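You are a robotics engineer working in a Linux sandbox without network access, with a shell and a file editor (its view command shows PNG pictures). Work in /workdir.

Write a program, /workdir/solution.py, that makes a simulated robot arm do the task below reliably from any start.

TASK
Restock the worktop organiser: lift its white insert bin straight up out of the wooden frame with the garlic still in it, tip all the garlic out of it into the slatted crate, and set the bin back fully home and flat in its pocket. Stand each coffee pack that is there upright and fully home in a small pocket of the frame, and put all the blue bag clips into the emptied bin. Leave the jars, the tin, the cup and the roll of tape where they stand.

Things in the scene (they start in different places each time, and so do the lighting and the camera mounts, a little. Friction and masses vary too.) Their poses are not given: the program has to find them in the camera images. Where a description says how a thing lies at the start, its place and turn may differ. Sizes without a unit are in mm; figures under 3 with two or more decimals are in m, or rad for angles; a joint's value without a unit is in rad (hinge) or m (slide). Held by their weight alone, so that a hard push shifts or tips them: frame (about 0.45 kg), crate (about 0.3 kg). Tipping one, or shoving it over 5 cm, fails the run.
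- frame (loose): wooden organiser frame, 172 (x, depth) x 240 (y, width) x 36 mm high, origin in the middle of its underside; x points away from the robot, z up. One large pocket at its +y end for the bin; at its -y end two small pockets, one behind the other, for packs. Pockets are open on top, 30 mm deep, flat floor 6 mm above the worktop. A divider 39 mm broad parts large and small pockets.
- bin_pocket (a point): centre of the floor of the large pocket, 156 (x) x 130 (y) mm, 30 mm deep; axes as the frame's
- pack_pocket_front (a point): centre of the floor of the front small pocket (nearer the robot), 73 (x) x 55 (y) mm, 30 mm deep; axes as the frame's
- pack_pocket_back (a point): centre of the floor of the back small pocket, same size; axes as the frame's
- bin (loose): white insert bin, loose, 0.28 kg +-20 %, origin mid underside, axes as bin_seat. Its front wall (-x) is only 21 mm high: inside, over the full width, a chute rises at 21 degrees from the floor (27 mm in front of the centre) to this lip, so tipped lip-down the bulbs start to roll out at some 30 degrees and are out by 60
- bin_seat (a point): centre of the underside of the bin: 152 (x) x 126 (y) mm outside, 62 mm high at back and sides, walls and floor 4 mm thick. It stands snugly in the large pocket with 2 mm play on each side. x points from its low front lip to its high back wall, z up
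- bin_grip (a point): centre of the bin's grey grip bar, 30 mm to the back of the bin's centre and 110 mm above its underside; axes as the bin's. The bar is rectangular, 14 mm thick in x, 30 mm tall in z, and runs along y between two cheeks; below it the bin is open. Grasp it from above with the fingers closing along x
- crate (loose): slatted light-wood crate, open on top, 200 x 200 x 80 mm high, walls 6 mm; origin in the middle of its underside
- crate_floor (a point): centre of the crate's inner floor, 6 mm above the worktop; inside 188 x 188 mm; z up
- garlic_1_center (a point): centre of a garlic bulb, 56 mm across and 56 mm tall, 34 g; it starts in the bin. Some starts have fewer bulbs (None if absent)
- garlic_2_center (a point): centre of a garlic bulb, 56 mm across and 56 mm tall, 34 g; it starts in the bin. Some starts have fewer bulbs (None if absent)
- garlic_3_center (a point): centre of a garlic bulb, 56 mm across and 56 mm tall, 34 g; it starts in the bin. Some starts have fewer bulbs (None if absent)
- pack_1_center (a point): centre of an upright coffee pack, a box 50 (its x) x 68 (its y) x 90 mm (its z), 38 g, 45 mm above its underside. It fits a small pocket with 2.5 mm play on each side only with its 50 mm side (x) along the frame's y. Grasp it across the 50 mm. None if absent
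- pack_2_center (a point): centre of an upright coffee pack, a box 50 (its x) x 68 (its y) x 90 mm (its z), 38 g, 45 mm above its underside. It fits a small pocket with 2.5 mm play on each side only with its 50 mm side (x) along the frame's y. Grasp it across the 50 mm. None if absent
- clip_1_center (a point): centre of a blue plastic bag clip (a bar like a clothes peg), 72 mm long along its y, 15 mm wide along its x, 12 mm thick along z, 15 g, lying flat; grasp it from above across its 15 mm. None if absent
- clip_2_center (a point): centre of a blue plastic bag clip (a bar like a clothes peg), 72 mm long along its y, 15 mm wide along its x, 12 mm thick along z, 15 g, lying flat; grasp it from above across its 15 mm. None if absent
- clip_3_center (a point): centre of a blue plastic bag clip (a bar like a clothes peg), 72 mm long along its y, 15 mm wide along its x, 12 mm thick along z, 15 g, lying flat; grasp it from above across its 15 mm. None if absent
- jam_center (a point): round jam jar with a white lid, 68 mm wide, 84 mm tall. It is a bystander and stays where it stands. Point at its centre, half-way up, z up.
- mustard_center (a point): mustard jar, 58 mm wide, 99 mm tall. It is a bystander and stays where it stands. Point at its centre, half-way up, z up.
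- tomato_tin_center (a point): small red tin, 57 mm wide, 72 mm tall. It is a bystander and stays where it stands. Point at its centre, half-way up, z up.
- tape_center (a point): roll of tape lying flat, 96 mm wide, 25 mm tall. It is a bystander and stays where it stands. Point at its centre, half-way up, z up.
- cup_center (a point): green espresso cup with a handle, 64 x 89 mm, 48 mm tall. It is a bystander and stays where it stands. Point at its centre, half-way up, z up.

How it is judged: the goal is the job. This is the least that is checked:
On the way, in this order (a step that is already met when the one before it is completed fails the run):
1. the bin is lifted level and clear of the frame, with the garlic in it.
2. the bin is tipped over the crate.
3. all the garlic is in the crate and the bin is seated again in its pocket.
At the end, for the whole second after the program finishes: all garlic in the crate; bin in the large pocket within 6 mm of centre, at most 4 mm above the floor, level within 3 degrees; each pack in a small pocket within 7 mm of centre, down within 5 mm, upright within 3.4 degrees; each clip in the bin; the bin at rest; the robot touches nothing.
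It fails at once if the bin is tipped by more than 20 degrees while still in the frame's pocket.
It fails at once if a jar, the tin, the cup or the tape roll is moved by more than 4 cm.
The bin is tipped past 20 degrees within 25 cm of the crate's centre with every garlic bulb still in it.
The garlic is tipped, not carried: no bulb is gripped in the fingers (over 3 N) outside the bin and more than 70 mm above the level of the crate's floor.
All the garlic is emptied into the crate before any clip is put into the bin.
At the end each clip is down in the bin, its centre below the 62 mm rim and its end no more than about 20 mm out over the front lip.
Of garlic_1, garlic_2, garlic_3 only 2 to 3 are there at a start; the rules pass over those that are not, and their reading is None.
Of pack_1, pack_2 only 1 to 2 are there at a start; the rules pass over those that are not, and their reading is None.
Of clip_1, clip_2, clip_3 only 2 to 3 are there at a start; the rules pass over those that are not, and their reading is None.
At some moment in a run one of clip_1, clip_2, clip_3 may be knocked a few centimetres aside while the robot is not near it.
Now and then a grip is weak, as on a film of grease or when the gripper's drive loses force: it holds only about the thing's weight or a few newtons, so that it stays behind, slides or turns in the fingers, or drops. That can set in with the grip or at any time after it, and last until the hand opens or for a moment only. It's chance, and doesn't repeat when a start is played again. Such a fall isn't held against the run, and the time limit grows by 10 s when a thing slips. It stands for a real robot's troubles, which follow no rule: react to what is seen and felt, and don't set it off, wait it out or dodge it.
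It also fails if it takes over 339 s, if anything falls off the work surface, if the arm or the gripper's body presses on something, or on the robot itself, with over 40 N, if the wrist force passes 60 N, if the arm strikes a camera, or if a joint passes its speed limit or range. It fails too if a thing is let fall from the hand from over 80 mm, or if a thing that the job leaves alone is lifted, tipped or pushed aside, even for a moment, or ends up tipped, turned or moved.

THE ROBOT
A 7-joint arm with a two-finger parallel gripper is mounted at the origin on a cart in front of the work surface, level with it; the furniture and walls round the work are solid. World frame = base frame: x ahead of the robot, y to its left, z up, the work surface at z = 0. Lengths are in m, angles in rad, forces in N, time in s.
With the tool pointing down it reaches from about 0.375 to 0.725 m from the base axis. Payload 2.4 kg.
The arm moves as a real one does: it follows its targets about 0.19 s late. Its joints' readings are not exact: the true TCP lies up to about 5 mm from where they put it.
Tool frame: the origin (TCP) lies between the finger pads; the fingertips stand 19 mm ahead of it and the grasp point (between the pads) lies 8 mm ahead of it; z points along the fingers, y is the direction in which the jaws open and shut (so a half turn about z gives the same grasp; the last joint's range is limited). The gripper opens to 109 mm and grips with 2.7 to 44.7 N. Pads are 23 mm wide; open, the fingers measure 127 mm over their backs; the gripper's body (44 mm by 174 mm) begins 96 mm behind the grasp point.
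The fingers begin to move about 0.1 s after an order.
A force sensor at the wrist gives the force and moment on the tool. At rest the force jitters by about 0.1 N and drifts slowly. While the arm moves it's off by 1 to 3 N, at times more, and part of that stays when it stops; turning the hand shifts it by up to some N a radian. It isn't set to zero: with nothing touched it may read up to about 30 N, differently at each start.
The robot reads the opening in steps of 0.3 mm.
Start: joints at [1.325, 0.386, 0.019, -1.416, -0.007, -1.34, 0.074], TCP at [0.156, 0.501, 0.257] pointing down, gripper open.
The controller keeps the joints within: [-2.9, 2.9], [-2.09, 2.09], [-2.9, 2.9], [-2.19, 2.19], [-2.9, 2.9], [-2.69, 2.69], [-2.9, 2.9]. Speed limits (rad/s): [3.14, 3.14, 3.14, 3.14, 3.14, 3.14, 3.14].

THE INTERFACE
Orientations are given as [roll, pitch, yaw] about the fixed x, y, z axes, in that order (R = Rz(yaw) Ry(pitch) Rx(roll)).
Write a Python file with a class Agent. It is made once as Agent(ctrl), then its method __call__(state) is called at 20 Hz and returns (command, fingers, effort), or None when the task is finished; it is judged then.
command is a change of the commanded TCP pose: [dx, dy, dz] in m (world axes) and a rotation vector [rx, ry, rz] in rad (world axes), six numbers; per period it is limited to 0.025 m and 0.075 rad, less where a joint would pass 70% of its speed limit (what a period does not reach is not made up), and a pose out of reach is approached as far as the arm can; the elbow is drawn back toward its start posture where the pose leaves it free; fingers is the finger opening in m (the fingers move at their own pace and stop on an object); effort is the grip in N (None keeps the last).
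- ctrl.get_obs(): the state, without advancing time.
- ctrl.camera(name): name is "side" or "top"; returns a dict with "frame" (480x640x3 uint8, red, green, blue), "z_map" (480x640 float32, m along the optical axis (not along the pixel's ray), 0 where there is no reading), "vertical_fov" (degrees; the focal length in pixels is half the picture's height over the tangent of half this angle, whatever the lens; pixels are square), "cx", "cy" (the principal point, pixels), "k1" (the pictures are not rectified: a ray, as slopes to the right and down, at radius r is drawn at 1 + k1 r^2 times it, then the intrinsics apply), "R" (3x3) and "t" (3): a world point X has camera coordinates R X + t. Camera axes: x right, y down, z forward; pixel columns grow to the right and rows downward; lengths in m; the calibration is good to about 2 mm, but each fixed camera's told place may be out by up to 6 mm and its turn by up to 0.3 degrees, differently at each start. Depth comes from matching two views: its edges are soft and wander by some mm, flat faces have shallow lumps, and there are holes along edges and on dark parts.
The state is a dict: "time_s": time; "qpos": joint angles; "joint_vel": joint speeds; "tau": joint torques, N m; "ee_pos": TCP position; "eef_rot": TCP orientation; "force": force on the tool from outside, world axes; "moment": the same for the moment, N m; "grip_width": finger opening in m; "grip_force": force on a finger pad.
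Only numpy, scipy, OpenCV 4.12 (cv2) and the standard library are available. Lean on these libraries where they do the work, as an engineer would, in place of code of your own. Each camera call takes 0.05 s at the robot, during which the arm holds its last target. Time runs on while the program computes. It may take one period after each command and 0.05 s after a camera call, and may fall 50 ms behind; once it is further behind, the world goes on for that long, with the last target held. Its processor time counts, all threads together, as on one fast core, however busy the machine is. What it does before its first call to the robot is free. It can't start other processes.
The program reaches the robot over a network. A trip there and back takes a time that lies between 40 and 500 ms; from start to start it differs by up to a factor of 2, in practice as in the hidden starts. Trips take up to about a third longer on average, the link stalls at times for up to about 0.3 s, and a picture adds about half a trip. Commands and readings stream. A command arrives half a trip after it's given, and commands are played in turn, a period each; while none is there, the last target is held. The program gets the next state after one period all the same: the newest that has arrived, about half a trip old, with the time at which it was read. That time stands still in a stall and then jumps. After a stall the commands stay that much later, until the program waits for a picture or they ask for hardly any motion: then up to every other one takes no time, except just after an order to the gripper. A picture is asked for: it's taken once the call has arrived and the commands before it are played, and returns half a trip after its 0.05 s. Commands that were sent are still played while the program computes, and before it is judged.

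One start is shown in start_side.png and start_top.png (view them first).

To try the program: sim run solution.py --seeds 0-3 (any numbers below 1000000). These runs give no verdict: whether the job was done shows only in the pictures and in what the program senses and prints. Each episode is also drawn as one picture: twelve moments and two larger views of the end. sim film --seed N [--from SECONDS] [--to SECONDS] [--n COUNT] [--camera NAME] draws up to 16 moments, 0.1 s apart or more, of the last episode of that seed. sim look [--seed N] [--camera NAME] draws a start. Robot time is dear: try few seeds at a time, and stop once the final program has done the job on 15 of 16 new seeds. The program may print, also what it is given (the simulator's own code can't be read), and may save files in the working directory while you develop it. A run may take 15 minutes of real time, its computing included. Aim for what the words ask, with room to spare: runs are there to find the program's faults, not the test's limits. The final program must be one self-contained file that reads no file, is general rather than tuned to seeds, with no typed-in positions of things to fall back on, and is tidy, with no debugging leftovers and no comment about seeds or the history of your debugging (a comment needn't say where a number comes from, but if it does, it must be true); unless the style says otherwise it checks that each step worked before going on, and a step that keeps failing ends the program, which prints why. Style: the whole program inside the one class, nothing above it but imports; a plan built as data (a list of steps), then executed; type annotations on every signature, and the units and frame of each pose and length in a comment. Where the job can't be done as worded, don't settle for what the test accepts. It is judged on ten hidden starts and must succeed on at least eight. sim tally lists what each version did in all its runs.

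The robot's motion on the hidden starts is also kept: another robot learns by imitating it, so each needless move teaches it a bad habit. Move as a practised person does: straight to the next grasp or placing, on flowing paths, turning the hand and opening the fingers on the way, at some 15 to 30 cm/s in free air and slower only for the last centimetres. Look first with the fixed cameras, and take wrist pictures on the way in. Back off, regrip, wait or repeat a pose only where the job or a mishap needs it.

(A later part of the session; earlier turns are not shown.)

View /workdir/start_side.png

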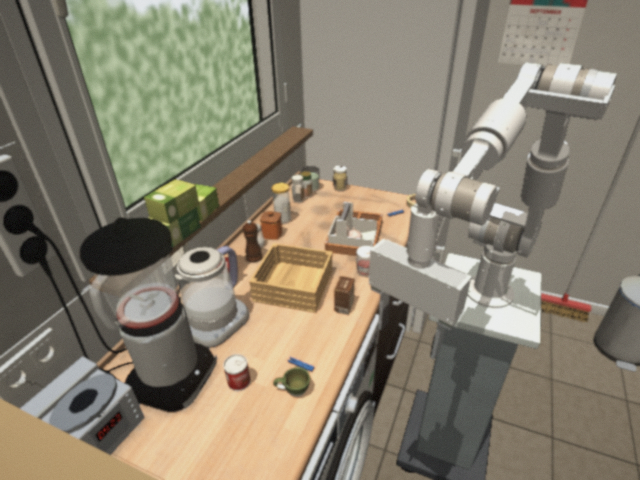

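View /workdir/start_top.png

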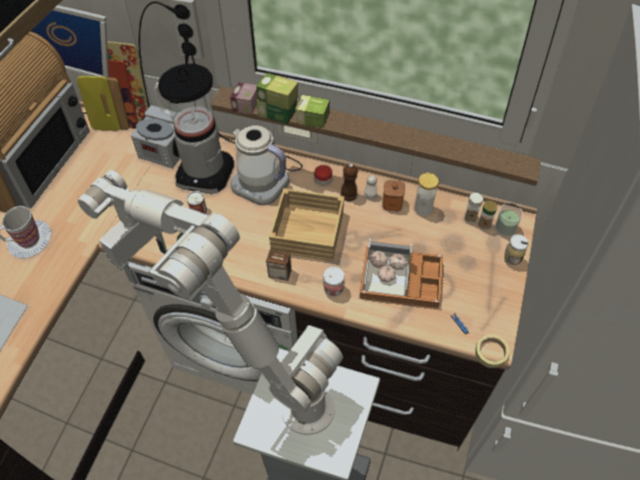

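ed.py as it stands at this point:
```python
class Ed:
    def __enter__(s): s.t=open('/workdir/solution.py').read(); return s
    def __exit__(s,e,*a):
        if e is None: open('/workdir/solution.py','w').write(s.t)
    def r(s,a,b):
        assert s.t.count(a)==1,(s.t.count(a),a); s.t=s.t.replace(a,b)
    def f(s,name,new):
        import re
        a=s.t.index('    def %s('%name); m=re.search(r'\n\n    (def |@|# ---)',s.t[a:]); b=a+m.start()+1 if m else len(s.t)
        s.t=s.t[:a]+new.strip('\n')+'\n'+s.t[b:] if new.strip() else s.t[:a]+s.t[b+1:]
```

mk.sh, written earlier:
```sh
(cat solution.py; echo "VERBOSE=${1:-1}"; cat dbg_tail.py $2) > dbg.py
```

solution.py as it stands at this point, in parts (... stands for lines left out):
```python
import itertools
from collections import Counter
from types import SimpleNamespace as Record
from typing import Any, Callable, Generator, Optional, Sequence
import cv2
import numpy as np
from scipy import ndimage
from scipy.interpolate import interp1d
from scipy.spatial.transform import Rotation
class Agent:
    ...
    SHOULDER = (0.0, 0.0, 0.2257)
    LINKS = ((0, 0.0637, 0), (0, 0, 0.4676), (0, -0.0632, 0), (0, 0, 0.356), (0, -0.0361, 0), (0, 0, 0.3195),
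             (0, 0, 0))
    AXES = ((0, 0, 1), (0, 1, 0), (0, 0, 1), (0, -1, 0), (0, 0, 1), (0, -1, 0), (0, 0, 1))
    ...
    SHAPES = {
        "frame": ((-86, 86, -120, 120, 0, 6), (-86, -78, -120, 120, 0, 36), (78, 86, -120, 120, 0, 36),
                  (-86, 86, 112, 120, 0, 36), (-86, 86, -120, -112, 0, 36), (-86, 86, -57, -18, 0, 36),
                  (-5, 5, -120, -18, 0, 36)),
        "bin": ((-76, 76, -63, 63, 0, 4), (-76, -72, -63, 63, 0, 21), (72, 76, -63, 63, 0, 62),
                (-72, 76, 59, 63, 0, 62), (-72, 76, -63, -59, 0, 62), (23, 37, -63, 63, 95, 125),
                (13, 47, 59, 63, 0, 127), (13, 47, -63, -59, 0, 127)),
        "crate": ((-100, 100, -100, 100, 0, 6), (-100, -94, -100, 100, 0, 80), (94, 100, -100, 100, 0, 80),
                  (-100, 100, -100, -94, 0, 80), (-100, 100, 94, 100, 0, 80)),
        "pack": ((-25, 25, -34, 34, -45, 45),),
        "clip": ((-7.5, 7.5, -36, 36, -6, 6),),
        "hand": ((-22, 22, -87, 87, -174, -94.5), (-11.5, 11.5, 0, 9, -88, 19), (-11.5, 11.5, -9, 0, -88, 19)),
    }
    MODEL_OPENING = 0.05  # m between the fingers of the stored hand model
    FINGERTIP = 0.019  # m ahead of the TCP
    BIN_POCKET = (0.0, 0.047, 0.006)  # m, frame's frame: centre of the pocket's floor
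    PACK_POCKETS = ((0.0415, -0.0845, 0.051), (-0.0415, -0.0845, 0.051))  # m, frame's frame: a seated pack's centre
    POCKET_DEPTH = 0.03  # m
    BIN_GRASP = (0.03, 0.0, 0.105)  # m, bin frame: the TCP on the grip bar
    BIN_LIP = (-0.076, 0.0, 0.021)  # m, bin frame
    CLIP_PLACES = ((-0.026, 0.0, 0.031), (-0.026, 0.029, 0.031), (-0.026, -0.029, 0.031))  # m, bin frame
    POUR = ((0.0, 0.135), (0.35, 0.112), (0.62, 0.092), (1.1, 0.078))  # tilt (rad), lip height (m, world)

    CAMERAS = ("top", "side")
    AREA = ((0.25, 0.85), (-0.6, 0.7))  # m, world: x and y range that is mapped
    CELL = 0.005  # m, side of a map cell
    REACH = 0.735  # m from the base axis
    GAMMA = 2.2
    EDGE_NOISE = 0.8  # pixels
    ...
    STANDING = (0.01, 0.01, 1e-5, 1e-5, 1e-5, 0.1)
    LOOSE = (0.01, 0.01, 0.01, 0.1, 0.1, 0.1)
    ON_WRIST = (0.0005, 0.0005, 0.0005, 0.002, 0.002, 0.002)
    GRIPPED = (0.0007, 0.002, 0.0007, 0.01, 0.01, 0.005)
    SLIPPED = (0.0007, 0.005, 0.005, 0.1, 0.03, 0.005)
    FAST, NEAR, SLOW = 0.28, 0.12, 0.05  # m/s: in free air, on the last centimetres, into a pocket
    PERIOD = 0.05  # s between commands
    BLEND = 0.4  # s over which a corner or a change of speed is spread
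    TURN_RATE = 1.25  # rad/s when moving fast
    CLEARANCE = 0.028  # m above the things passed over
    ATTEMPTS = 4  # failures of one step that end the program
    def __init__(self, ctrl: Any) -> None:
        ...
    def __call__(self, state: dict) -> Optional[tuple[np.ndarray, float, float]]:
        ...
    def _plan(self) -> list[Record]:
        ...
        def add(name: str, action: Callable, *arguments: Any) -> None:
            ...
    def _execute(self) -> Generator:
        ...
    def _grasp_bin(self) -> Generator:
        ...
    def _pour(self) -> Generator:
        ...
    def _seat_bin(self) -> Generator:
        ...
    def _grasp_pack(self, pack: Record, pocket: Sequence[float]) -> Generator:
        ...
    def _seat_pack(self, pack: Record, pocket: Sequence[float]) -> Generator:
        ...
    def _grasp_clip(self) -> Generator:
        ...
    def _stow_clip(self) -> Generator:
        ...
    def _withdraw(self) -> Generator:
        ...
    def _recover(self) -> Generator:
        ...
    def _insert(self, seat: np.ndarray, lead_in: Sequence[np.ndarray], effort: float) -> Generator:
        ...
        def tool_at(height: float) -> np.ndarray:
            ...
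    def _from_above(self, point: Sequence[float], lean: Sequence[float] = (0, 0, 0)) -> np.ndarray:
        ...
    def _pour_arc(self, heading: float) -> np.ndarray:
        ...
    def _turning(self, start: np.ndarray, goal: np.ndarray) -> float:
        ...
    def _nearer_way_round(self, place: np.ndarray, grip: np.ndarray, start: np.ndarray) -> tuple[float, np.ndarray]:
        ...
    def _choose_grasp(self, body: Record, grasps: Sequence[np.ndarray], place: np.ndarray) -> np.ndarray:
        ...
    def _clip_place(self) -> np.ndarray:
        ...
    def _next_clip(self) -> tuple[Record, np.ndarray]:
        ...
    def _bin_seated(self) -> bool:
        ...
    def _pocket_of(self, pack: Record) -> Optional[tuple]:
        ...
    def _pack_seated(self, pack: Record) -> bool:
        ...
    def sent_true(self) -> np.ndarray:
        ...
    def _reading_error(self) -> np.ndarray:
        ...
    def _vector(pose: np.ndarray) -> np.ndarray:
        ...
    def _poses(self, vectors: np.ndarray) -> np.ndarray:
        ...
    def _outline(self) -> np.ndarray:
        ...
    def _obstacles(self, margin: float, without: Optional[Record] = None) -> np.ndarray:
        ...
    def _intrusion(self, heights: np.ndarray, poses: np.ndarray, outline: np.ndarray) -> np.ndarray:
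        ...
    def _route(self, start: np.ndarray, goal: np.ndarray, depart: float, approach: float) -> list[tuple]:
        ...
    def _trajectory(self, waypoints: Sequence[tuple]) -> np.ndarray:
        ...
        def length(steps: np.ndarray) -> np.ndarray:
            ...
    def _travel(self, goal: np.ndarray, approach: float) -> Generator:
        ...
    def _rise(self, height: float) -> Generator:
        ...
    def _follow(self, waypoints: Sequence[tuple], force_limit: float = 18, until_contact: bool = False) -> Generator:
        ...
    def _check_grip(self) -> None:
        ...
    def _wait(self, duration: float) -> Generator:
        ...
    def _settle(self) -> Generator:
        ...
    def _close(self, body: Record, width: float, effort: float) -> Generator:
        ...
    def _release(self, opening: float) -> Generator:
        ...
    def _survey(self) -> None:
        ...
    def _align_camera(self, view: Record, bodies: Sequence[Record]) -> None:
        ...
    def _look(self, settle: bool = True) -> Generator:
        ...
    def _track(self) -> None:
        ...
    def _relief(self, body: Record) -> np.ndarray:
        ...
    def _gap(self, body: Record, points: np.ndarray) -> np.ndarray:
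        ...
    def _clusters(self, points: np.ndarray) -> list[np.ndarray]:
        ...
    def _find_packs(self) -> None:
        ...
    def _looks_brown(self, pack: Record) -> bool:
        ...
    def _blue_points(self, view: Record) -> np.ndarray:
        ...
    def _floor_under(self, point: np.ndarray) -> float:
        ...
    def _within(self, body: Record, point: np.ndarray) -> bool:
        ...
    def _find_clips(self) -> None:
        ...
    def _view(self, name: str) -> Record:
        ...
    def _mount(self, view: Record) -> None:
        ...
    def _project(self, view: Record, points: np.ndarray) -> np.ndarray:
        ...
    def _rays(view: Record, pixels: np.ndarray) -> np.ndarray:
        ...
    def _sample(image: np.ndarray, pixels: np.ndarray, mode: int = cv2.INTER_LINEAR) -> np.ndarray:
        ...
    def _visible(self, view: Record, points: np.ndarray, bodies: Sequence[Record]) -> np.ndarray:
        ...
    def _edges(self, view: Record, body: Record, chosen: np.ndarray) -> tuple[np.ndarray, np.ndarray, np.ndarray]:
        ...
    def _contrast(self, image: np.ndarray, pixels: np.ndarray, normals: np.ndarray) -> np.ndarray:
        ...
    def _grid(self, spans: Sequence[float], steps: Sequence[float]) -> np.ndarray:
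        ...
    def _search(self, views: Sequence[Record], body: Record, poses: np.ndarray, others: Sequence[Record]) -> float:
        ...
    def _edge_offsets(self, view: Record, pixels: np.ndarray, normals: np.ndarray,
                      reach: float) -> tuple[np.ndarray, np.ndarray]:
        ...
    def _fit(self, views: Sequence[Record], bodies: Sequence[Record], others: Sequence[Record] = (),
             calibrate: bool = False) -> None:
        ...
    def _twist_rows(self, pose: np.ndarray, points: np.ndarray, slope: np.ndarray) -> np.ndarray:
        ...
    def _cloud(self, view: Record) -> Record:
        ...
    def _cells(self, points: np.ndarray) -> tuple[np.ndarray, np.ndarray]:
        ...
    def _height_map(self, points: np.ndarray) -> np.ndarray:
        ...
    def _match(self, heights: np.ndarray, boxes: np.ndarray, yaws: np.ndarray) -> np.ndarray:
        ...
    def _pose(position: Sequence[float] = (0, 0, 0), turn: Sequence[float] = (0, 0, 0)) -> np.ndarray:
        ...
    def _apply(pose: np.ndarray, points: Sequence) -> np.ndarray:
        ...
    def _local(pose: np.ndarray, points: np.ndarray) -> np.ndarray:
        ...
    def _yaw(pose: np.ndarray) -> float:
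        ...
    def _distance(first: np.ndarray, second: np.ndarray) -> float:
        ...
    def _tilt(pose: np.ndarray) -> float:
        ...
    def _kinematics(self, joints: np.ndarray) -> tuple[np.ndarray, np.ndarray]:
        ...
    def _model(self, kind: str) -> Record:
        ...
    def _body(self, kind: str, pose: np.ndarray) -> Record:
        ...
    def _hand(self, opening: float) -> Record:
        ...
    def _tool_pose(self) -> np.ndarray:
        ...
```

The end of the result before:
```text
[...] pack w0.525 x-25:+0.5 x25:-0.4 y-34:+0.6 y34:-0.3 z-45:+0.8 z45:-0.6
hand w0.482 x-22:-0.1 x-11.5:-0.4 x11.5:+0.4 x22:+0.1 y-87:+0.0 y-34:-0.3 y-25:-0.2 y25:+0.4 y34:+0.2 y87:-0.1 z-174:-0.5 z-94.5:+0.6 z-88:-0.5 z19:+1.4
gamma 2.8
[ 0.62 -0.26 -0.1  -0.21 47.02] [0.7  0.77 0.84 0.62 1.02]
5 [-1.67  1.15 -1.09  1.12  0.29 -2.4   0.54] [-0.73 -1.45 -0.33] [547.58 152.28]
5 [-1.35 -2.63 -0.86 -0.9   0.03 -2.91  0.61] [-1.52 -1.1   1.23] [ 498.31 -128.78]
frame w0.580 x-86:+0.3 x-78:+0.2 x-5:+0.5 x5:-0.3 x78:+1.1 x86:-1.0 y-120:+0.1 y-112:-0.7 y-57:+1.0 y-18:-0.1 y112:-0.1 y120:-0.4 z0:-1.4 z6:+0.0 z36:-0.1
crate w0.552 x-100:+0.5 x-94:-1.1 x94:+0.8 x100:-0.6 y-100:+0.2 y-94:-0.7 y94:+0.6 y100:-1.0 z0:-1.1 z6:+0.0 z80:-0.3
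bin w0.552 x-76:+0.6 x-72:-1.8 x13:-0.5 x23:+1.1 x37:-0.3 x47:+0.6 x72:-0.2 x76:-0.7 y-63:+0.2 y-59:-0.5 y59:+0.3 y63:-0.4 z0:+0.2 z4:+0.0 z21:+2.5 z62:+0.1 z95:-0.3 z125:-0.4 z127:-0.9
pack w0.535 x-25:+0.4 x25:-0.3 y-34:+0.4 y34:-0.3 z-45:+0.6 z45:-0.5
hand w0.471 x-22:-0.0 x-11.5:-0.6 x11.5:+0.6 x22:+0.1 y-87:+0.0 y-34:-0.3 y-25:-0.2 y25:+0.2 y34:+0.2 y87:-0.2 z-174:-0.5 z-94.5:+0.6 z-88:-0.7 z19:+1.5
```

```bash
cd /workdir; python3 - <<'E'
from ed import Ed
with Ed() as e:
    e.r('((-25, 25, -34, 34, -45, 45),),','((-24.6, 24.6, -33.6, 33.6, -44.5, 44.5),),  # where its rounded edges show')
    e.r('-174, -94.5','-175.5, -95')
    e.r('(0, 0, 0.017)','(0, 0, 0.027)')
    e.r('''        yield from self._wait(0.05)
        self.opening, self.effort = 0.0''','''        yield from self._wait(0.1)
        self.opening, self.effort = 0.0''')
    e.f('_insert','''
    def _insert(self, seat: np.ndarray, lead_in: Sequence[np.ndarray], effort: float) -> Generator:
        """Carry the held body over its seat (pose in the frame's frame), line it up by sight and lower it.

        lead_in are TCP poses to pass first. The grip eases to effort (N), so that a jam cannot overload the wrist.
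        A rim that is met pushes the hand toward the pocket's middle, which is where the next try goes.
        """
        nudge = np.zeros(2)  # m, world

        def tool_at(height: float) -> np.ndarray:
            return self._pose((*nudge, height)) @ self.frame.pose @ seat @ np.linalg.inv(self.grip)

        hover = self.POCKET_DEPTH + 0.015  # m above the seat
        route = self._route(lead_in[-1] if len(lead_in) else self.sent_true, tool_at(hover), 0.0, approach=0.015)
        yield from self._follow([(pose, self.FAST) for pose in lead_in] + route)
        for attempt in range(3):
            if attempt:
                yield from self._follow([(tool_at(hover - 0.005), self.NEAR)], np.inf)
            yield from self._look()
            self.effort, unloaded = effort, self.state["force"].copy()
            lowest = max(0.0, self.FRAME_HEIGHT + 0.004 + self.FINGERTIP - tool_at(0.0)[2, 3])
            yield from self._follow([(tool_at(hover - 0.007), self.SLOW), (tool_at(lowest), self.SLOW)],
                                    force_limit=7, until_contact=True)
            if self._tool_pose()[2, 3] < tool_at(self.POCKET_DEPTH - 0.012)[2, 3] or not self.touched:
                return
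            yield from self._wait(0.1)
            push = (self.state["force"] - unloaded)[:2]
            nudge += 0.0015 * push / max(np.linalg.norm(push), 1.0)
        raise RuntimeError(f"the {self.held.kind} keeps catching on the pocket's rim")
''')
    e.r('''            yield from self._follow([(tool_at(hover - 0.007), self.SLOW), (tool_at(lowest), self.SLOW)],
                                    force_limit=7, until_contact=True)
            if self._tool_pose()[2, 3] < tool_at(self.POCKET_DEPTH - 0.012)[2, 3] or not self.touched:
''','''            if (yield from self._stream([(tool_at(hover - 0.007), self.SLOW), (tool_at(lowest), self.SLOW)], 7)):
''')
    e.f('_follow','''
    def _follow(self, waypoints: Sequence[tuple], force_limit: float = 18) -> Generator:
        """Move through waypoints (TCP pose, m/s); fail if the wrist force changes by more than the limit (N)."""
        if not (yield from self._stream(waypoints, force_limit)):
            raise RuntimeError("the hand ran into something")

    def _stream(self, waypoints: Sequence[tuple], force_limit: float) -> Generator:
        """Send a trajectory, watching the grip; returns False as soon as the force changes by the limit (N)."""
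        unloaded, strained = self.state["force"].copy(), 0
        for pose in self._trajectory(waypoints):
            target = np.linalg.inv(self._reading_error()) @ pose
            turn = Rotation.from_matrix(target[:3, :3] @ self.sent[:3, :3].T).as_rotvec()
            command, self.sent = np.r_[target[:3, 3] - self.sent[:3, 3], turn], target
            yield command, self.opening, self.effort
            self._check_grip()
            strained = strained + 1 if np.linalg.norm(self.state["force"] - unloaded) > force_limit else 0
            if strained >= 2:
                return False
        return True
''')
E
sh mk.sh; sim run dbg.py --seeds 2-3
```

```text
seed 2: ran (14.46 s, 0.51 s of it while the program computed)
  peaks (forces smoothed over 0.04 s; joint_speed as a share of its limit): {'wrist_N': 7.26, 'joint_speed': 0.41}
  printed:
    survey 0.34 frame[548.6 152.4  -0. ][-0.  -0.  -9.4]s0.77 crate[ 560.7 -131.6   -0. ][ -0.   -0.  -10.3]s0.59 pack[ 392.8 -287.8   45. ][-0.  -0.  81.6]s0.59 pack[ 488.3 -368.7   45. ][-0.  -0.  -1.4]s0.71 3 clips
     look 8.8 frame[547. 153.  -0.][-0.  -0.  -9.3]s0.69 bin[ 566.8 -199.3  135.2][  0.  -63.1 -84.8]s0.67 pack[ 391.3 -287.6   45. ][-0.  -0.  81.4]s0.61 pack[ 486.5 -367.9   45. ][-0.  -0.   0.3]s0.70 clips 3 err [-0.  -0.5 -1.1] dgrip [-0.6 -0.4 -0. ]
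     look 13.0 frame[546.9 152.5  -0. ][-0.  -0.  -9.3]s0.71 bin*[-1.1 49.2 51.5][ 0.3 -0.1 -0.1]s0.61 pack[ 391.7 -287.7   45. ][-0.  -0.  81.4]s0.60 pack[ 487.  -368.5   45. ][-0.  -0.  -1.1]s0.72 clips 3 err [ 0.3 -0.4 -0.5] dgrip [ 1.3 -0.1 -0. ]
    Traceback (most recent call last):
      File "/workdir/dbg.py", line 941, in __call__
        try: r=super().__call__(st)
               ~~~~~~~~~~~~~~~~^^^^
      File "/workdir/dbg.py", line 96, in __call__
        return next(self.commands, None)
      File "/workdir/dbg.py", line 136, in _execute
        yield from step.action(*step.arguments)
      File "/workdir/dbg.py", line 171, in _seat_bin
        yield from self._insert(self._pose(self.BIN_POCKET), lead_in=self.arc[-2::-1], effort=12)
      File "/workdir/dbg.py", line 238, in _insert
        lowest = max(0.0, self.FRAME_HEIGHT + 0.004 + self.FINGERTIP - tool_at(0.0)[2, 3])
                          ^^^^^^^^^^^^^^^^^
    AttributeError: 'Agent' object has no attribute 'FRAME_HEIGHT'
    
    log 51900
seed 3: ran (14.37 s, 0.55 s of it while the program computed)
  peaks (forces smoothed over 0.04 s; joint_speed as a share of its limit): {'wrist_N': 5.77, 'joint_speed': 0.45}
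  printed:
    survey 0.34 frame[ 564.3 -188.7    0. ][0.  0.  1.9]s0.72 crate[578.6 116.1   0. ][-0.   0.  -7.7]s0.65 pack[ 379.4 -339.8   45. ][-0.   0.  93.2]s0.64 pack[497.8 322.3  45. ][-0.  -0.  50.9]s0.54 3 clips
     look 9.2 frame[ 564.5 -188.5    0. ][0. 0. 2.]s0.68 bin[594.9  49.1 137.4][ -0.3 -62.6 -76.8]s0.71 pack[ 379.7 -339.4   45. ][-0.   0.  92.7]s0.66 pack[498.6 322.4  45. ][-0.  -0.  51.8]s0.54 clips 3 err [-0.5 -1.6 -1.4] dgrip [-1.1  0.2 -0.1]
     look 12.9 frame[ 564.5 -188.1    0. ][0.  0.  2.1]s0.70 bin*[ 0.3 47.4 52.1][ 0.5 -0.3 -0.1]s0.55 pack[ 380.3 -339.1   45. ][-0.   0.  93.1]s0.65 pack[498.8 322.7  45. ][-0. -0. 52.]s0.59 clips 3 err [-0.4 -0.6 -0.3] dgrip [0.8 0.1 0.1]
    Traceback (most recent call last):
      File "/workdir/dbg.py", line 941, in __call__
        try: r=super().__call__(st)
               ~~~~~~~~~~~~~~~~^^^^
      File "/workdir/dbg.py", line 96, in __call__
        return next(self.commands, None)
      File "/workdir/dbg.py", line 136, in _execute
        yield from step.action(*step.arguments)
      File "/workdir/dbg.py", line 171, in _seat_bin
        yield from self._insert(self._pose(self.BIN_POCKET), lead_in=self.arc[-2::-1], effort=12)
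      File "/workdir/dbg.py", line 238, in _insert
        lowest = max(0.0, self.FRAME_HEIGHT + 0.004 + self.FINGERTIP - tool_at(0.0)[2, 3])
                          ^^^^^^^^^^^^^^^^^
    AttributeError: 'Agent' object has no attribute 'FRAME_HEIGHT'
    
    log 63198
seed 2 drawn, picture: /workdir/pics/film_13_2.png
seed 3 drawn, picture: /workdir/pics/film_13_3.png
2 run
```

```bash
cd /workdir; sed -i 's/^    POCKET_DEPTH = 0.03  # m/    FRAME_HEIGHT, POCKET_DEPTH = 0.036, 0.03  # m/' solution.py
cat > lint.py <<'E'
import ast,builtins
src=open('solution.py').read();t=ast.parse(src);c=t.body[-1]
d={n.name for n in c.body if isinstance(n,ast.FunctionDef)}|{x.id for n in c.body if isinstance(n,ast.Assign) for x in ast.walk(n.targets[0]) if isinstance(x,ast.Name)}
A=[n for n in ast.walk(c) if isinstance(n,ast.Attribute) and getattr(n.value,'id','')=='self']
d|={n.attr for n in A if isinstance(n.ctx,ast.Store)};u={n.attr for n in A if isinstance(n.ctx,ast.Load)}
G={a.asname or a.name for n in t.body[:-1] for a in n.names}|set(dir(builtins))
for f in c.body:
    if isinstance(f,ast.FunctionDef):
        N=[n for n in ast.walk(f) if isinstance(n,ast.Name)];L={n.id for n in N if isinstance(n.ctx,ast.Store)}|{n.arg for n in ast.walk(f) if isinstance(n,ast.arg)}|{n.name for n in ast.walk(f) if isinstance(n,(ast.FunctionDef,ast.ExceptHandler))}
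        U={n.id for n in N if isinstance(n.ctx,ast.Load)}
        assert not U-L-G,(f.name,U-L-G)
        if L-U-{f.name,'_','self'}: print('unused',f.name,L-U-{f.name,'_','self'})
assert not u-d,u-d
if d-u-{'__init__','__call__'}: print('unused',d-u-{'__init__','__call__'})
for i,l in enumerate(src.split('\n')):
    if len(l)>120: print('long',i+1)
E
echo 'python3 lint.py' >> mk.sh; sh mk.sh && sim run dbg.py --seeds 2-3
```

```text
unused _seat_pack {'pack'}
unused _view {'width'}
unused {'_yaw'}
long 467
seed 2: stopped at 64.53 s: the program stopped with an error, or used up its computing time (64.53 s, 1.68 s of it while the program computed)
  peaks (forces smoothed over 0.04 s; joint_speed as a share of its limit): {'wrist_N': 28.92, 'joint_speed': 0.45}
  printed:
    Traceback (most recent call last):
      File "/workdir/dbg.py", line 948, in __call__
        pickle.dump((s.log,s.ctrl.shots,s.snaps),open('/workdir/data/run_%d.pkl'%k,'wb'))
        ~~~~~~~~~~~^^^^^^^^^^^^^^^^^^^^^^^^^^^^^^^^^^^^^^^^^^^^^^^^^^^^^^^^^^^^^^^^^^^^^^
    OSError: [Errno 27] File too large
    survey 0.35 frame[548.6 152.4  -0. ][-0.  -0.  -9.4]s0.77 crate[ 560.7 -131.6   -0. ][ -0.   -0.  -10.3]s0.59 pack[ 392.8 -287.8   45. ][-0.  -0.  81.6]s0.59 pack[ 488.3 -368.7   45. ][-0.  -0.  -1.4]s0.71 3 clips
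     look 9.0 frame[547.3 152.3  -0. ][-0.  -0.  -9.2]s0.72 bin[ 565.8 -198.5  135.1][ -0.3 -63.2 -85. ]s0.68 pack[ 392.1 -288.4   45. ][-0.  -0.  81.5]s0.60 pack[ 487.4 -368.5   45. ][-0.  -0.   0.5]s0.73 clips 3 err [-0.6 -1.  -1.7] dgrip [-1.3 -0.5 -0.2]
     look 13.1 frame[546.9 152.1  -0. ][-0.  -0.  -9.2]s0.77 bin*[-0.6 46.7 52. ][-0.3  0.4  0.1]s0.62 pack[ 392.1 -288.4   45. ][-0.  -0.  81.4]s0.59 pack[ 487.8 -369.2   45. ][-0. -0. -1.]s0.74 clips 3 err [-0.  -0.5 -0.3] dgrip [ 0.   0.1 -0.5]
     release 14.6 [-0.   0.3 -2.7] 0.014025000000000001
     look 22.6 frame[547.4 152.1  -0. ][-0.  -0.  -9.2]s0.76 bin*[-0.6 45.9  6.4][-0.5  0.8 -0.4]s0.70 pack*[ 41.1 -83.3  96.5][  -0.1    0.5 -179.9]s0.54 pack[ 488.  -369.2   45. ][-0.  -0.  -1.8]s0.71 clips 3 err [-0.1 -0.6 -0.4] dgrip [ 1.2 -0.5 -0.2]
     look 25.1 frame[547.6 152.2  -0. ][-0.  -0.  -9.3]s0.77 bin*[-0.8 45.9  6.3][-0.4  0.9 -0.4]s0.69 pack*[ 40.  -82.2 107.3][ -4.8   1.5 179.9]s0.51 pack[ 488.1 -369.2   45. ][-0.  -0.  -1.6]s0.73 clips 3 err [-0.1 -0.9 -0.6] dgrip [  1.9  -0.4 -16.2]
     look 27.9 frame[547.5 152.3  -0. ][-0.  -0.  -9.2]s0.77 bin*[-1.  46.4  6.6][-0.2  1.  -0.4]s0.71 pack*[ 38.5 -84.6 105.8][ -3.1   0.9 179.9]s0.65 pack[ 488.  -369.1   45. ][-0.  -0.  -1.7]s0.73 clips 3 err [-0.2 -0.9 -0.6] dgrip [ -1.8  -0.7 -14.8]
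    29.3 s: 'seat a pack' failed: the pack keeps catching on the pocket's rim
     look 31.2 frame[547.6 152.4  -0. ][-0.  -0.  -9.2]s0.75 bin*[-1.2 46.7  6.6][ 0.1  1.1 -0.3]s0.72 pack*[ 38.7 -85.  218.5][ -3.4   0.6 180. ]s0.61 pack[ 488. -369.   45.][-0.  -0.  -1.8]s0.72 clips 3 err [-0.1 -1.  -0.7] dgrip [ -3.   -0.5 -14.1]
     look 33.0 frame[547.3 152.4  -0. ][-0.  -0.  -9.3]s0.76 bin*[-1.  46.9  6.9][ 0.1  0.9 -0.1]s0.70 pack*[ 42.  -83.   96.5][   0.     0.1 -179.9]s0.59 pack[ 487.7 -368.9   45. ][-0.  -0.  -1.6]s0.72 clips 3 err [-0.3 -0.9 -0.7] dgrip [ 1.   0.1 -0.5]
     release 33.9 [-0.9  0.8 11.5] 0.049725000000000005
     look 41.6 frame[551.9 149.9  -0. ][-0.  -0.  -7.2]s0.77 bin*[-1.4 46.2  6.4][-0.5  1.  -0.3]s0.66 pack*[ 34.  -88.1  78.1][  0.3  -0.1 171. ]s0.46 pack*[-49.1 -79.1  96.1][-0.1 -0.3 -2.1]s0.47 clips 3 err [-0.2 -0.6 -0.5] dgrip [ 2.3  0.5 -0.3]
     look 44.4 frame[552.  149.9  -0. ][-0.  -0.  -7.1]s0.79 bin*[-1.2 46.3  6.5][-0.5  1.  -0.2]s0.70 pack*[ 32.2 -88.6  78.7][  1.3  -1.7 167.8]s0.48 pack*[-42.5 -87.9 107.5][-3.4 -1.3  0.1]s0.53 clips 3 err [-0.2 -0.6 -0.5] dgrip [ -3.1   0.4 -16.4]
     look 47.1 frame[552.1 150.1  -0. ][-0.  -0.  -7.1]s0.78 bin*[-1.7 46.5  6.7][-0.   1.3 -0.2]s0.70 pack*[ 30.7 -89.2  78.6][  2.1  -2.5 167.8]s0.49 pack*[-44.4 -84.6 108.6][-1.2 -1.6 -0. ]s0.55 clips 3 err [-0.2 -0.6 -0.5] dgrip [  2.1  -0.5 -17.6]
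    48.4 s: 'seat a pack' failed: the pack keeps catching on the pocket's rim
     look 50.1 frame[552.2 150.1  -0. ][-0.  -0.  -7.1]s0.77 bin*[-1.8 46.3  6.5][-0.1  1.4 -0.2]s0.69 pack*[ 30.1 -89.3  78.8][  2.7  -4.8 168.1]s0.44 pack*[-43.9 -86.9 216.4][ 1.1 -0.4  0. ]s0.54 clips 3 err [-0.  -0.7 -0.4] dgrip [-0.6 -0.  -9.2]
      weak 50.4583 pack 0.31309085359680466
     look 55.3 frame[552.1 150.   -0. ][-0.  -0.  -7.1]s0.67 bin*[-1.5 46.2  6.4][-0.3  1.4 -0.3]s0.70 pack*[ 41.  -79.4 102.2][ -6.5   0.9 179.9]s0.39 pack*[-46.5 -88.3 221. ][ 1.9 -2.6 -2.8]s0.26 clips 4 err [-0.2 -0.8 -0.5] dgrip [ 5.  -0.6 -6. ]
     release 57.2 [ 0.3 -0.9  0.3] 0.049725000000000005
     look 60.8 frame[552.1 149.9  -0. ][-0.  -0.  -7.1]s0.65 bin*[-2.  46.4  6.6][-0.4  1.4 -0.1]s0.68 pack*[ 43.8 -80.6  52.8][ -4.4   5.3 179.7]s0.48 pack*[-49.  -89.7 221.9][ 2.7  0.9 -2.1]s0.34 clips 3 err [-0.2 -0.7 -0.5] dgrip 
     look 63.1 frame[552.1 150.   -0. ][-0.  -0.  -7.2]s0.70 bin*[-1.6 46.1  6.7][-0.6  1.1 -0.1]s0.69 pack*[ 43.4 -80.6  55.4][ -4.6   6.9 177.4]s0.55 pack*[-49.5 -90.9 218.1][ 2.9 -3.2  1.3]s0.50 clips 3 err [-0.2 -0.7 -0.5] dgrip 
     release 64.4 [ 0.3 -0.7  0.5] 0.070125
    Traceback (most recent call last):
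      File "/workdir/dbg.py", line 941, in __call__
        try: r=super().__call__(st)
               ~~~~~~~~~~~~~~~~^^^^
      File "/workdir/dbg.py", line 96, in __call__
        return next(self.commands, None)
      File "/workdir/dbg.py", line 136, in _execute
        yield from step.action(*step.arguments)
      File "/workdir/dbg.py", line 185, in _seat_pack
        yield from self._release(0.07)
      File "/workdir/dbg.py", line 965, in _release
        yield from super()._release(*a)
      File "/workdir/dbg.py", line 452, in _release
        self.held.pose = self.sent_true @ self.grip
        ^^^^^^^^^^^^^^
    AttributeError: 'NoneType' object has no attribute 'pose' and no __dict__ for setting new attributes
    
    log 51900
seed 3: stopped at 92.90 s: the force at the wrist passed 60 N (92.9 s, 2.08 s of it while the program computed)
  peaks (forces smoothed over 0.04 s; joint_speed as a share of its limit): {'wrist_N': 62.18, 'joint_speed': 0.74}
  printed:
    survey 0.34 frame[ 564.3 -188.7    0. ][0.  0.  1.9]s0.72 crate[578.6 116.1   0. ][-0.   0.  -7.7]s0.65 pack[ 379.4 -339.8   45. ][-0.   0.  93.2]s0.64 pack[497.8 322.3  45. ][-0.  -0.  50.9]s0.54 3 clips
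     look 9.2 frame[ 564.5 -188.4    0. ][0. 0. 2.]s0.68 bin[594.7  49.  137.3][ -0.4 -62.6 -76.7]s0.70 pack[ 379.7 -339.4   45. ][-0.   0.  92.7]s0.66 pack[498.6 322.3  45. ][-0.  -0.  51.5]s0.54 clips 3 err [-0.5 -1.6 -1.5] dgrip [-1.2  0.2 -0. ]
     look 12.9 frame[ 564.5 -188.3    0. ][0.  0.  2.1]s0.69 bin*[ 0.3 48.  52.4][ 0.5 -0.3 -0.1]s0.55 pack[ 380.4 -339.1   45. ][-0.   0.  93.1]s0.64 pack[498.8 322.6  45. ][-0.  -0.  51.9]s0.59 clips 3 err [-0.4 -0.6 -0.3] dgrip [ 1.2  0.1 -0. ]
     look 15.8 frame[ 564.1 -189.4    0. ][ 0.  -0.   2.6]s0.37 bin*[ 1.  48.9 47.2][ 0.2 -0.4 -0.6]s0.58 pack[ 380.9 -339.2   45. ][-0.   0.  93.1]s0.67 pack[498.8 322.8  45. ][-0.  -0.  51.6]s0.59 clips 3 err [-0.2 -0.6  0.1] dgrip [ 0.6  0.3 -0.2]
     look 18.5 frame[ 563.  -189.1    0. ][ 0.  -0.   4.7]s0.70 bin*[ 2.7 49.1 46.4][ 0.4 -0.1 -2.2]s0.58 pack[ 380.6 -339.3   45. ][-0.   0.  93.1]s0.66 pack[498.8 322.8  45. ][-0.  -0.  51.2]s0.58 clips 3 err [-0.2 -0.6  0.3] dgrip [ 1.5 -0.2 -0.4]
     release 19.9 [-0.9 -0.2 -3.2] 0.014025000000000001
     look 26.9 frame[ 563.1 -188.8    0. ][ 0.  -0.   4.6]s0.72 bin*[-2.2 43.2  5.3][-2.1  1.6 -0.8]s0.68 pack*[ 42.1 -88.6  96.2][-0.5 -0.  -0.1]s0.58 pack[498.9 322.9  45. ][-0.  -0.  51.7]s0.60 clips 3 err [-0.3 -0.9  0.3] dgrip [ 2.8 -0.9 -0.1]
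     look 29.6 frame[ 563. -189.    0.][ 0.  -0.   4.6]s0.71 bin*[-3.1 43.1  5.2][-2.1  1.9 -0.8]s0.67 pack*[ 41.3 -79.1 108.5][-2.  -0.7  0.1]s0.50 pack[498.8 322.6  45. ][-0.  -0.  51.3]s0.60 clips 3 err [-0.4 -0.8  0.5] dgrip [ -4.3  -0.1 -16.8]
     look 32.5 frame[ 562.9 -189.     0. ][0.  0.  4.7]s0.68 bin*[-4.3 43.   5.5][-2.   2.4 -1. ]s0.67 pack*[ 38.8 -85.7 103.8][-4.9 -1.2  0. ]s0.62 pack[498.8 322.6  45. ][-0.  -0.  51.5]s0.61 clips 3 err [-0.4 -0.8  0.6] dgrip [  2.1  -0.1 -13.2]
     release 33.9 [ 0.9 -2.6  4.2] 0.049725000000000005
     look 43.6 frame[ 566.4 -190.     0. ][0.  0.  5.4]s0.64 bin*[-5.2 44.   5.5][-1.6  3.1 -1. ]s0.66 pack*[ 33.8 -86.3  63.7][-5.   0.4  3.6]s0.58 pack*[-46.5 -91.7 132.2][-14.2   0.1  -0.6]s0.40 clips 3 err [-0.4 -0.6  0.5] dgrip [  9.8   0.4 -37.8]
     look 47.1 frame[ 568.4 -187.3    0. ][0.  0.  3.1]s0.55 bin*[-3.1 46.9  4.5][-1.5  1.5  1.7]s0.43 pack*[ 33.1 -84.8  60.5][-4.1  1.7  6.1]s0.46 pack[ 530.5 -296.   101.2][-9.5 -0.9  4.9]s0.36 clips 3 err [-0.3 -0.8  0.7] dgrip [ 4.5  0.1 -8.2]
     look 50.8 frame[ 570.7 -184.9    0. ][0.  0.  1.5]s0.52 bin*[-6.  47.5  4.5][2.5 3.6 2.4]s0.36 pack*[ 32.5 -83.9  52.8][-3.2 -0.3 14.8]s0.56 pack*[-37.9 -83.2  89.1][ 0.5 -0.4  2.3]s0.43 clips 3 err [-0.2 -1.1  0.8] dgrip [ 2.1  0.7 -0.7]
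     release 51.9 [-0.4 -4.2 13.4] 0.049725000000000005
    55.4 s: 'grasp a clip' failed: the fingers stopped at 49 mm, not on the clip
     look 57.8 frame[ 573.9 -187.6    0. ][0.  0.  0.5]s0.26 bin*[-13.4  44.7   1.3][1.4 6.4 2.9]s0.32 pack*[ 32.8 -80.7  48.4][-6.6  1.6 10. ]s0.32 pack*[-42.7 -83.6  68. ][ 2.7 -0.8  5.1]s0.24 clips 2 err [-0.7 -0.8  0.6] dgrip 
     look 67.7 frame[ 572.6 -189.2    0. ][0.  0.  0.3]s0.13 bin*[12.4 49.7 75.5][-14.8  -0.   -0.2]s0.31 pack*[ 37.9 -80.3  41.6][-7.5 -0.6  7.1]s0.17 pack*[-41.7 -83.4  67.4][3.2 2.1 1.9]s0.15 clips 2 err [-0.3 -1.   0.6] dgrip [ -4.3  -0.1 -14.6]
     look 70.8 frame[ 573.6 -185.     0. ][ 0.   0.  -1.5]s0.26 bin*[-13.7  38.3  38.3][0.2 1.3 2.2]s0.30 pack*[ 41.8 -82.   41.2][-4.  -3.3  7.7]s0.23 pack*[-39.5 -86.   69. ][0.4 1.7 2.9]s0.35 clips 2 err [-0.2 -1.1  0.8] dgrip [-1.8 -0.  -0.4]
     look 74.0 frame[ 572.2 -187.2    0. ][ 0.   0.  -1.4]s0.20 bin*[ 1.3 43.2 11.4][-15.1  -0.1  -0. ]s0.26 pack*[ 42.8 -78.4  40.8][-4.  -3.7  2.3]s0.41 pack*[-39.  -76.9  73.2][3.4 1.1 0.3]s0.34 clips 2 err [-0.2 -1.1  0.9] dgrip [-11.4  -1.   30.8]
    76.4 s: 'seat the bin' failed: the bin keeps catching on the pocket's rim
     look 78.1 frame[ 573.6 -188.1    0. ][ 0.   0.  -0.3]s0.26 bin*[-1.2 34.5 91.5][13.9 -0.1 -1. ]s0.26 pack*[ 40.6 -78.3  41.2][-1.1 -3.4 -1.2]s0.57 pack*[-42.7 -77.   76.9][ 2.4  2.8 -3.5]s0.27 clips 2 err [-0.4 -1.3  1.1] dgrip [ -5.3   0.1 -11.1]
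     look 83.6 frame[ 572.3 -185.6    0. ][ 0.   0.  -0.7]s0.18 bin*[-7.2 25.  12.7][17.2  3.7  6.5]s0.25 pack*[ 44.4 -78.5  39.1][-0.6 -4.   0.9]s0.24 pack*[-41.4 -81.4  77.1][ 5.2  1.3 -5.6]s0.17 clips 2 err [-0.3 -1.3  0.9] dgrip [-15.1  -0.9  33.5]
     release 86.3 [-0.3 -0.5 -3.6] 0.01989
    89.3 s: 'grasp a pack' failed: the fingers stopped at 1 mm, not on the pack
     look 91.4 frame[ 573.1 -185.4    0. ][ 0.   0.  -0.4]s0.20 bin*[-4.9 48.5  6.8][-0.4  2.8  0.5]s0.24 pack*[ 49.4 -77.2  40.7][ 2.5 -6.8 -2.9]s0.21 pack*[-45.7 -79.4  74.6][ 8.2  6.4 -9.8]s0.25 clips 2 err [-0.6 -1.2  0.7] dgrip 
    92.7 s: 'grasp the bin' failed: the hand ran into something
seed 2 drawn, picture: /workdir/pics/film_15_2.png
seed 3 drawn, picture: /workdir/pics/film_15_3.png
2 run
```

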